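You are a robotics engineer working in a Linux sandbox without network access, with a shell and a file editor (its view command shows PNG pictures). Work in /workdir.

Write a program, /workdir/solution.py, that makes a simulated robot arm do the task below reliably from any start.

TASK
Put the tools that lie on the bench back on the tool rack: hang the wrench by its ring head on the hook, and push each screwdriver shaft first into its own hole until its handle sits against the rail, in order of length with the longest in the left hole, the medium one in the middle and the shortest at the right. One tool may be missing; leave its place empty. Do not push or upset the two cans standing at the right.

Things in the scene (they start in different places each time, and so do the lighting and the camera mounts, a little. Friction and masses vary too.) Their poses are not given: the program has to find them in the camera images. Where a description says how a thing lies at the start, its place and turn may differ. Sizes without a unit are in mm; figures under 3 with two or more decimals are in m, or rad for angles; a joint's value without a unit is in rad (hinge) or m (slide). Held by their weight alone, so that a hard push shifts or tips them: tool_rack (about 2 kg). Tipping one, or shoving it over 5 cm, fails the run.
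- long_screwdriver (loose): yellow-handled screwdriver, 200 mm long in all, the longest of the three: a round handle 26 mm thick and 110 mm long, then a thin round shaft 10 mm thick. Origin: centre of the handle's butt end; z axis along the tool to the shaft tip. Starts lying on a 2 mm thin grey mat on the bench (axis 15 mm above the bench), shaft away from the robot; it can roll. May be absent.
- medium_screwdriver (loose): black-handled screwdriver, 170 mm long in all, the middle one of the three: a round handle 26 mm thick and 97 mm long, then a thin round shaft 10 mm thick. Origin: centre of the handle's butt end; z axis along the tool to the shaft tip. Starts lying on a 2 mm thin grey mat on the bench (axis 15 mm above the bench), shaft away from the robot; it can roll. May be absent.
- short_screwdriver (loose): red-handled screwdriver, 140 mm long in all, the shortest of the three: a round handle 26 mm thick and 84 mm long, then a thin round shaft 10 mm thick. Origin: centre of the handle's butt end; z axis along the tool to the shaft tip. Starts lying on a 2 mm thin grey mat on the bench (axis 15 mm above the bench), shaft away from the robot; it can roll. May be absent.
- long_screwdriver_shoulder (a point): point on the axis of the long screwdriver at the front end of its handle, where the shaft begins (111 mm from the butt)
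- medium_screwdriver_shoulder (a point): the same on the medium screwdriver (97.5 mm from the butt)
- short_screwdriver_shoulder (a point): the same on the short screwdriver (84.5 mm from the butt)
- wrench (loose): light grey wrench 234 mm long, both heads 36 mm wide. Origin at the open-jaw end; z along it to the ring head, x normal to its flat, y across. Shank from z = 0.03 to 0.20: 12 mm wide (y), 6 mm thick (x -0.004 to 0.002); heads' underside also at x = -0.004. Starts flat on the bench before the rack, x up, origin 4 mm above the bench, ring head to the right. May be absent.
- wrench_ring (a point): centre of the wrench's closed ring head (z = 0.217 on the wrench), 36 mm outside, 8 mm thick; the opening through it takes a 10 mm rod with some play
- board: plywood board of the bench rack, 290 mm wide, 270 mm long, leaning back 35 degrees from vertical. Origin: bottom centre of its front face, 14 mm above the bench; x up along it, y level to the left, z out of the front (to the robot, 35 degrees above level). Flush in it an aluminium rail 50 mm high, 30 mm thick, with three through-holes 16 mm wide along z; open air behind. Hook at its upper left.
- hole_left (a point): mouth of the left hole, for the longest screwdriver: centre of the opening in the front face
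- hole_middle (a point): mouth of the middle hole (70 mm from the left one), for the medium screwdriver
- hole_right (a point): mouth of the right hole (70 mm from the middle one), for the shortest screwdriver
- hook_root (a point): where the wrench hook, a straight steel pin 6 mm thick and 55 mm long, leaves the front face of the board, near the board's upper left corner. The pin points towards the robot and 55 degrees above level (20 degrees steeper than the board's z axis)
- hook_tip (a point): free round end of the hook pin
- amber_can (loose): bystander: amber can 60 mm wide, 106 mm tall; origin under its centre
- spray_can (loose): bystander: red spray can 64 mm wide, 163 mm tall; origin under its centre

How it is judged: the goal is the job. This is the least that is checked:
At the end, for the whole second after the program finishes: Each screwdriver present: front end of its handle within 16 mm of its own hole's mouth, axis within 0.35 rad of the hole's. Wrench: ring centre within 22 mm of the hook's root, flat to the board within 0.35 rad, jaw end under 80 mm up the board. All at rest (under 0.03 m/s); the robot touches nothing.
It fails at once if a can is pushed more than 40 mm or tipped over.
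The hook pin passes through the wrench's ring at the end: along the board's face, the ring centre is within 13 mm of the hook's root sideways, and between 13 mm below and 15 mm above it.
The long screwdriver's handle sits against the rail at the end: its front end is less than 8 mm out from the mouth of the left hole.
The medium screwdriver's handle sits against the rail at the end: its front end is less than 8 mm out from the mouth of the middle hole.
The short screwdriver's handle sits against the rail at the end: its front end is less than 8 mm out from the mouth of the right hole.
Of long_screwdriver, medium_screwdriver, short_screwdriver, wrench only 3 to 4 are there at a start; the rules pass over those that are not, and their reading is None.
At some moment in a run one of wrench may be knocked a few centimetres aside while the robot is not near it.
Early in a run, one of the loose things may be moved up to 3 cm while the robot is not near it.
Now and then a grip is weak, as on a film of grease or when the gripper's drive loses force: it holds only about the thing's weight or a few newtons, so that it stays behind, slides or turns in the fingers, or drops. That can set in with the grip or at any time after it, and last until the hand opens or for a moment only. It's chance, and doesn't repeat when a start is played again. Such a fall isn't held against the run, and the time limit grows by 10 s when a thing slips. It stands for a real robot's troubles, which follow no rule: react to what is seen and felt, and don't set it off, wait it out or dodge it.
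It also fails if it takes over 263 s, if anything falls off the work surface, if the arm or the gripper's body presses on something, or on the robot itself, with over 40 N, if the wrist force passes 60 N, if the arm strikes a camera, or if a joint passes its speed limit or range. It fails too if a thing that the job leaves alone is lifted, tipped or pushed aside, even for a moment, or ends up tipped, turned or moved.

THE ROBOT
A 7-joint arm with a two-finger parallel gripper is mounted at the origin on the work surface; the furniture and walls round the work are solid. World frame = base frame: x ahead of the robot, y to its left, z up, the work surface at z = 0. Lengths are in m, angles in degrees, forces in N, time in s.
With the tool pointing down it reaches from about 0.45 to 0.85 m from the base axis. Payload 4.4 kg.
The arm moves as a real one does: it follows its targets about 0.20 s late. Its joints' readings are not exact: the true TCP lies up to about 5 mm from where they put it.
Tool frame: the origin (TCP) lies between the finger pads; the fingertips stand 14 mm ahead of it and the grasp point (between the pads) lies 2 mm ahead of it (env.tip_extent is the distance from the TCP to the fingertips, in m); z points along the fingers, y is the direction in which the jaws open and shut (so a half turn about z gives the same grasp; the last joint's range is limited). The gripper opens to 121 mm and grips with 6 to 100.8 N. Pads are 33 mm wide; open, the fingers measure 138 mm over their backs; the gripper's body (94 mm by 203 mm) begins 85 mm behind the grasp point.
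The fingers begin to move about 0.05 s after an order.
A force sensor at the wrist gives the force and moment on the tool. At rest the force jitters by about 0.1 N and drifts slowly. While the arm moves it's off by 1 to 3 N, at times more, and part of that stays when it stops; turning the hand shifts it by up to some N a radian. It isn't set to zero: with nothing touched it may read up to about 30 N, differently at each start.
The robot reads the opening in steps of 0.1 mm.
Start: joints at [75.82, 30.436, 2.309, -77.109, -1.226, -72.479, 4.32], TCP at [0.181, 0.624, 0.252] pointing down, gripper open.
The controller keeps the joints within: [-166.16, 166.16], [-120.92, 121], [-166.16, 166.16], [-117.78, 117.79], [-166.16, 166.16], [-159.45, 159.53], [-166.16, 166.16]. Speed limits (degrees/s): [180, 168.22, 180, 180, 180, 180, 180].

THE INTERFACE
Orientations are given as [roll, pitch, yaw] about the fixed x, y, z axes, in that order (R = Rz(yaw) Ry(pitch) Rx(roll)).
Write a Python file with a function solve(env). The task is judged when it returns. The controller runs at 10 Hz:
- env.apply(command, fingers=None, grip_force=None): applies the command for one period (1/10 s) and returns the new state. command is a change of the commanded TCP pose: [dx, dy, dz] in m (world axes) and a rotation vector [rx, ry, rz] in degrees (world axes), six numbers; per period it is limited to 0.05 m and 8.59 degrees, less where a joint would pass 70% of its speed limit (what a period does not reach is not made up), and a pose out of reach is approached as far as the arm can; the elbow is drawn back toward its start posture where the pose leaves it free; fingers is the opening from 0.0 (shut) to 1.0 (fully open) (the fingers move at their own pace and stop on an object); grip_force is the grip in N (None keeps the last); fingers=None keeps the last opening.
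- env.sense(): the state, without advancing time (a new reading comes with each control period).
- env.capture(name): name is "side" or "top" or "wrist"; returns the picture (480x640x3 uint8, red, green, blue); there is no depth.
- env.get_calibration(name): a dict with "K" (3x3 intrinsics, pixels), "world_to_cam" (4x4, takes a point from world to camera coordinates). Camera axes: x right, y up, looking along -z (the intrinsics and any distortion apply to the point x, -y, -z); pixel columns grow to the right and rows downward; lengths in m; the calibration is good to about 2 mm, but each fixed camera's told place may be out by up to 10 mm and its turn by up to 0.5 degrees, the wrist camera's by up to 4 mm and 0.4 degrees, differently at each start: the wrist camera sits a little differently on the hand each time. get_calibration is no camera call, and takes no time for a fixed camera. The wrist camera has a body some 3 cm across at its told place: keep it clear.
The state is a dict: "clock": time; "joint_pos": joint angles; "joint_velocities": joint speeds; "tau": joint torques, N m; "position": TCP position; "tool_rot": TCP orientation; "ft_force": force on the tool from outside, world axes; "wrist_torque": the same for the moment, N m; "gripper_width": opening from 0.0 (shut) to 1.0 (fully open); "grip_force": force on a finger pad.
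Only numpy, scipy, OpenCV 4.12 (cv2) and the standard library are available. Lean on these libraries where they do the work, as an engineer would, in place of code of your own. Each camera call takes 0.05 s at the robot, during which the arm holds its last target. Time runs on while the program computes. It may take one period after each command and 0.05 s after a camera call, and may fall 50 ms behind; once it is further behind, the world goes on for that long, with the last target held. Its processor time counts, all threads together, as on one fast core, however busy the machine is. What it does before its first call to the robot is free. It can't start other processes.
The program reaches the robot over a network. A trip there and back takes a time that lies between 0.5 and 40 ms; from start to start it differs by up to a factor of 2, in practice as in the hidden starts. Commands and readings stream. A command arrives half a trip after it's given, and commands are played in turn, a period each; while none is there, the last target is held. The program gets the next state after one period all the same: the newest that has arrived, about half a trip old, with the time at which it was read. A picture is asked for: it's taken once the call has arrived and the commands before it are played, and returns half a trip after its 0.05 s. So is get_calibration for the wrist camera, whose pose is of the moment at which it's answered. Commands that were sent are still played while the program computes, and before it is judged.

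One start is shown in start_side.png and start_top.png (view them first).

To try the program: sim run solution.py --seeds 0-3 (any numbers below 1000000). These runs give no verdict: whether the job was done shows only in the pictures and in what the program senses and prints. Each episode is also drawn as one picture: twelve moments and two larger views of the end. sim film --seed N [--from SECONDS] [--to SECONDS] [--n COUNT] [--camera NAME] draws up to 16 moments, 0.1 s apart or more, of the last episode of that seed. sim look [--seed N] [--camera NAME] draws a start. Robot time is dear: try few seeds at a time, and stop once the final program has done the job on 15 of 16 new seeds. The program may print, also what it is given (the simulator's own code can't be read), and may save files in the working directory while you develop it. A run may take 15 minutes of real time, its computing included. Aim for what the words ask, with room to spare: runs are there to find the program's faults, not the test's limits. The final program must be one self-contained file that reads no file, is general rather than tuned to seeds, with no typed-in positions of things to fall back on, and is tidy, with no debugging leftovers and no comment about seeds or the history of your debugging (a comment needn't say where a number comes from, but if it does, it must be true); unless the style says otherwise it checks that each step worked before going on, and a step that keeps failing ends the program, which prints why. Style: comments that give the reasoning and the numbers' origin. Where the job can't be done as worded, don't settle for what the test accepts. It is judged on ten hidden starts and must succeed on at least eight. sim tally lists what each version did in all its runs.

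View /workdir/start_side.png

View /workdir/start_top.png

```bash
cd /workdir; ls -la; sim --help; sim run --help; sim look --help; sim film --help; nproc; python3 -V; python3 -c "import cv2,scipy,numpy;print(cv2.__version__,scipy.__version__,numpy.__version__)"
```

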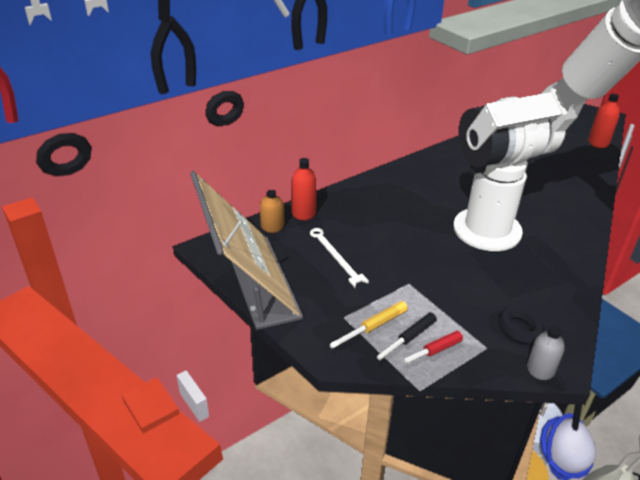

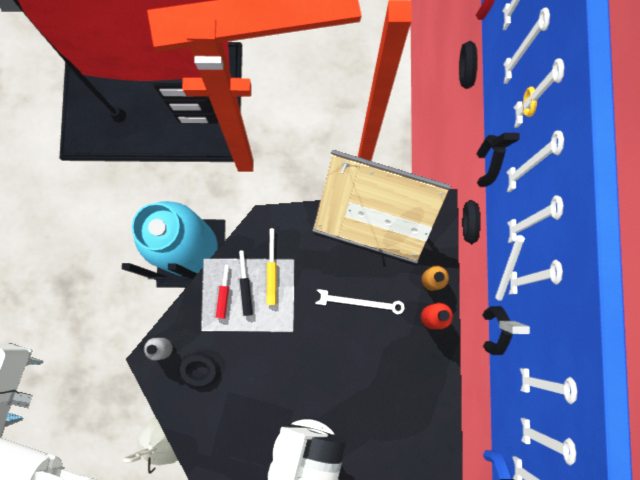

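```text
total 708
drwxr-xr-x  3 agent agent   4096 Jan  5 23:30 .
drwxr-xr-x 23 root  root    4096 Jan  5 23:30 ..
drwxr-xr-x  2 agent agent   4096 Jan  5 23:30 pics
-rw-r--r--  1 agent agent 329640 Jan  1  1970 start_side.png
-rw-r--r--  1 agent agent 377222 Jan  1  1970 start_top.png
usage: sim [-h] {run,look,film,tally} ...

positional arguments:
  {run,look,film,tally}

options:
  -h, --help            show this help message and exit
usage: sim run [-h] [--seeds SEEDS] [--film] program

positional arguments:
  program

options:
  -h, --help     show this help message and exit
  --seeds SEEDS
  --film
usage: sim look [-h] [--seed SEED] [--camera CAMERA]

options:
  -h, --help       show this help message and exit
  --seed SEED
  --camera CAMERA
usage: sim film [-h] [--seed SEED] [--from START] [--to STOP] [--n N]
                [--camera CAMERA]

options:
  -h, --help       show this help message and exit
  --seed SEED
  --from START
  --to STOP
  --n N
  --camera CAMERA
4
Python 3.13.15
4.12.0 1.16.1 2.3.5
```

```bash
cd /workdir; ls pics; for s in 0 1 2 3 4 5; do sim look --seed $s --camera top; done; sim look --seed 0 --camera wrist; sim look --seed 1; ls pics; sim tally
```

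```text
picture: /workdir/pics/look_1.png
picture: /workdir/pics/look_2.png
picture: /workdir/pics/look_3.png
picture: /workdir/pics/look_4.png
picture: /workdir/pics/look_5.png
picture: /workdir/pics/look_6.png
picture: /workdir/pics/look_7.png
picture: /workdir/pics/look_8.png
look_1.png
look_2.png
look_3.png
look_4.png
look_5.png
look_6.png
look_7.png
look_8.png
no runs yet
```

```bash
cd /workdir; mkdir -p dev; python3 -c "
import cv2,numpy as np
ims=[cv2.imread(f'pics/look_{i}.png') for i in range(1,9)]
print([i.shape for i in ims])
c=[cv2.resize(i[110:400,140:500],None,fx=1.7,fy=1.7,interpolation=cv2.INTER_CUBIC) for i in ims[:6]]
cv2.imwrite('dev/m.png',np.vstack([np.hstack(c[:3]),np.hstack(c[3:])]))
cv2.imwrite('dev/m2.png',np.hstack(ims[6:]))"
```

View /workdir/dev/m.png

View /workdir/dev/m2.png

```text
[(480, 640, 3), (480, 640, 3), (480, 640, 3), (480, 640, 3), (480, 640, 3), (480, 640, 3), (480, 640, 3), (480, 640, 3)]
```

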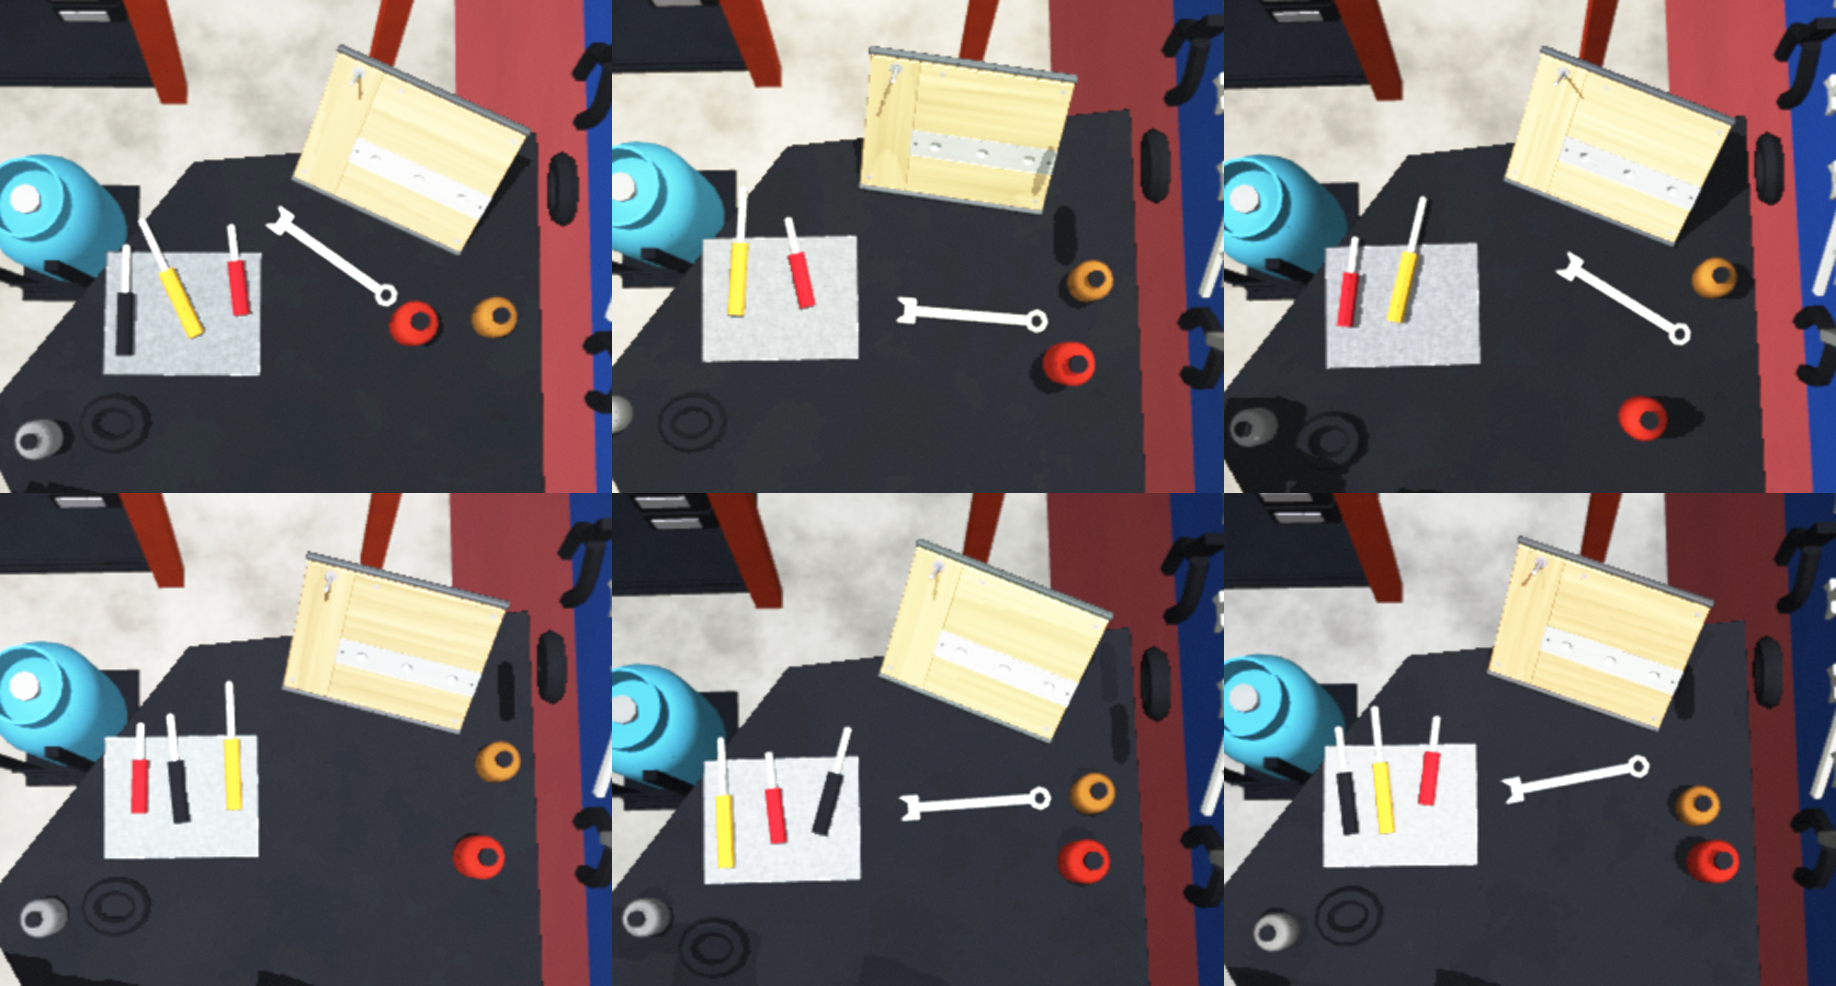

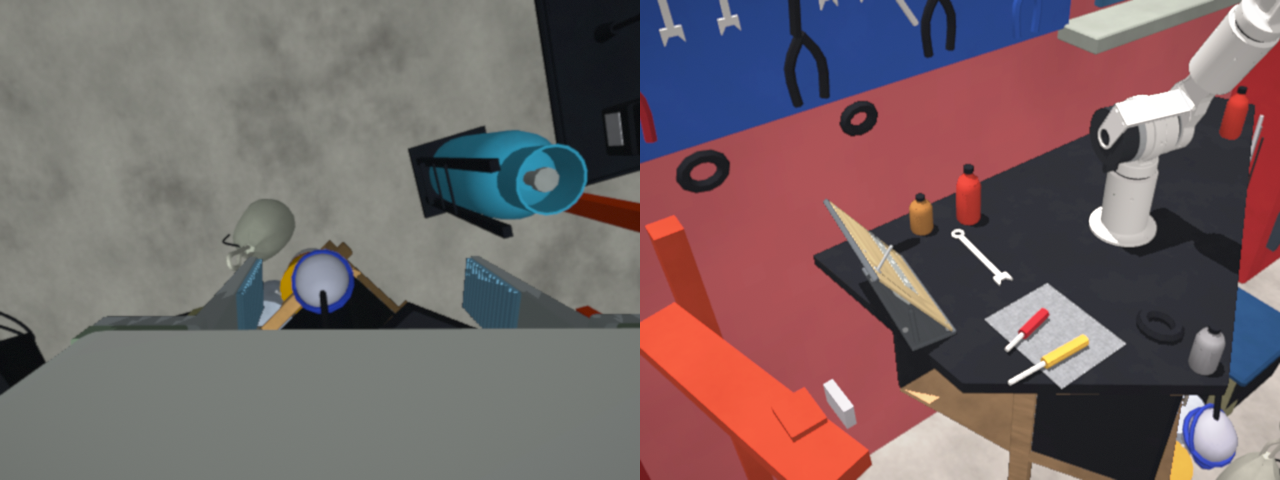

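```bash
cd /workdir; cat > dev/p0.py <<'E'
import numpy as np, pickle
def solve(env):
    np.set_printoptions(precision=4,suppress=True,linewidth=150)
    s=env.sense(); print(s, env.tip_extent, [a for a in dir(env) if a[0]!='_'])
    d={'s':s}
    for n in ['top','side','wrist']:
        c=env.get_calibration(n); print(n,c, np.linalg.inv(c['world_to_cam']))
        d[n]=(env.capture(n),c)
    pickle.dump(d,open('/workdir/dev/p0.pkl','wb'))
E
sim run dev/p0.py --seeds 0; ls dev
```

```text
seed 0: ran (1.57 s)
  peaks (forces smoothed over 0.04 s; joint_speed as a share of its limit): {'wrist_N': 0.02, 'joint_speed': 0.0}
  printed:
    {'clock': 0.0, 'joint_pos': array([ 75.8184,  30.4739,   2.3148, -77.1475,  -1.219 , -72.4825,   4.3222]), 'joint_velocities': array([-0.0802, -0.0222, -0.0565, -0.005 ,  0.0368,  0.1667,  0.0179]), 'tau': array([ -0.0226, -46.0939,  -2.1043,  16.7712,  -1.0203,   0.0087,   0.0224]), 'position': array([0.1806, 0.624 , 0.2518]), 'tool_rot': array([-179.9943,    0.0803,   73.8602]), 'ft_force': array([  4.8468,   9.2895, -15.5583]), 'wrist_torque': array([ 0.2294, -0.2956, -0.1075]), 'grip_force': 0.0, 'gripper_width': 0.9998266182298546} 0.014 ['Unreachable', 'apply', 'capture', 'get_calibration', 'sense', 'tip_extent']
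    top {'K': array([[657.4772,   0.    , 316.2072],
           [  0.    , 657.4772, 248.3885],
           [  0.    ,   0.    ,   1.    ]]), 'world_to_cam': array([[-0.0002, -1.    ,  0.0014, -0.0217],
           [ 0.9924, -0.    ,  0.1233, -0.528 ],
           [-0.1233,  0.0014,  0.9924, -1.6902],
           [ 0.    ,  0.    ,  0.    ,  1.    ]])} [[-0.0002  0.9924 -0.1233  0.3157]
     [-1.     -0.      0.0014 -0.0194]
     [ 0.0014  0.1233  0.9924  1.7424]
     [ 0.      0.      0.      1.    ]]
    side {'K': array([[630.1443,   0.    , 320.7248],
           [  0.    , 630.1443, 241.1625],
           [  0.    ,   0.    ,   1.    ]]), 'world_to_cam': array([[-0.7947,  0.607 , -0.0062,  0.4211],
           [-0.3775, -0.4861,  0.7881,  0.0281],
           [ 0.4754,  0.6286,  0.6155, -1.6254],
           [ 0.    ,  0.    ,  0.    ,  1.    ]])} [[-0.7947 -0.3775  0.4754  1.1179]
     [ 0.607  -0.4861  0.6286  0.7798]
     [-0.0062  0.7881  0.6155  0.9809]
     [ 0.      0.      0.      1.    ]]
    wrist {'K': array([[366.0419,   0.    , 322.1753],
           [  0.    , 366.0419, 237.2672],
           [  0.    ,   0.    ,   1.    ]]), 'world_to_cam': array([[ 0.9607, -0.2775,  0.0004,  0.0236],
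           [ 0.2704,  0.9358, -0.2262, -0.6046],
           [ 0.0624,  0.2174,  0.9741, -0.6011],
           [ 0.    ,  0.    ,  0.    ,  1.    ]])} [[ 0.9607  0.2704  0.0624  0.1783]
     [-0.2775  0.9358  0.2174  0.703 ]
     [ 0.0004 -0.2262  0.9741  0.4488]
     [ 0.      0.      0.      1.    ]]
1 run
m.png
m2.png
p0.pkl
p0.py
```

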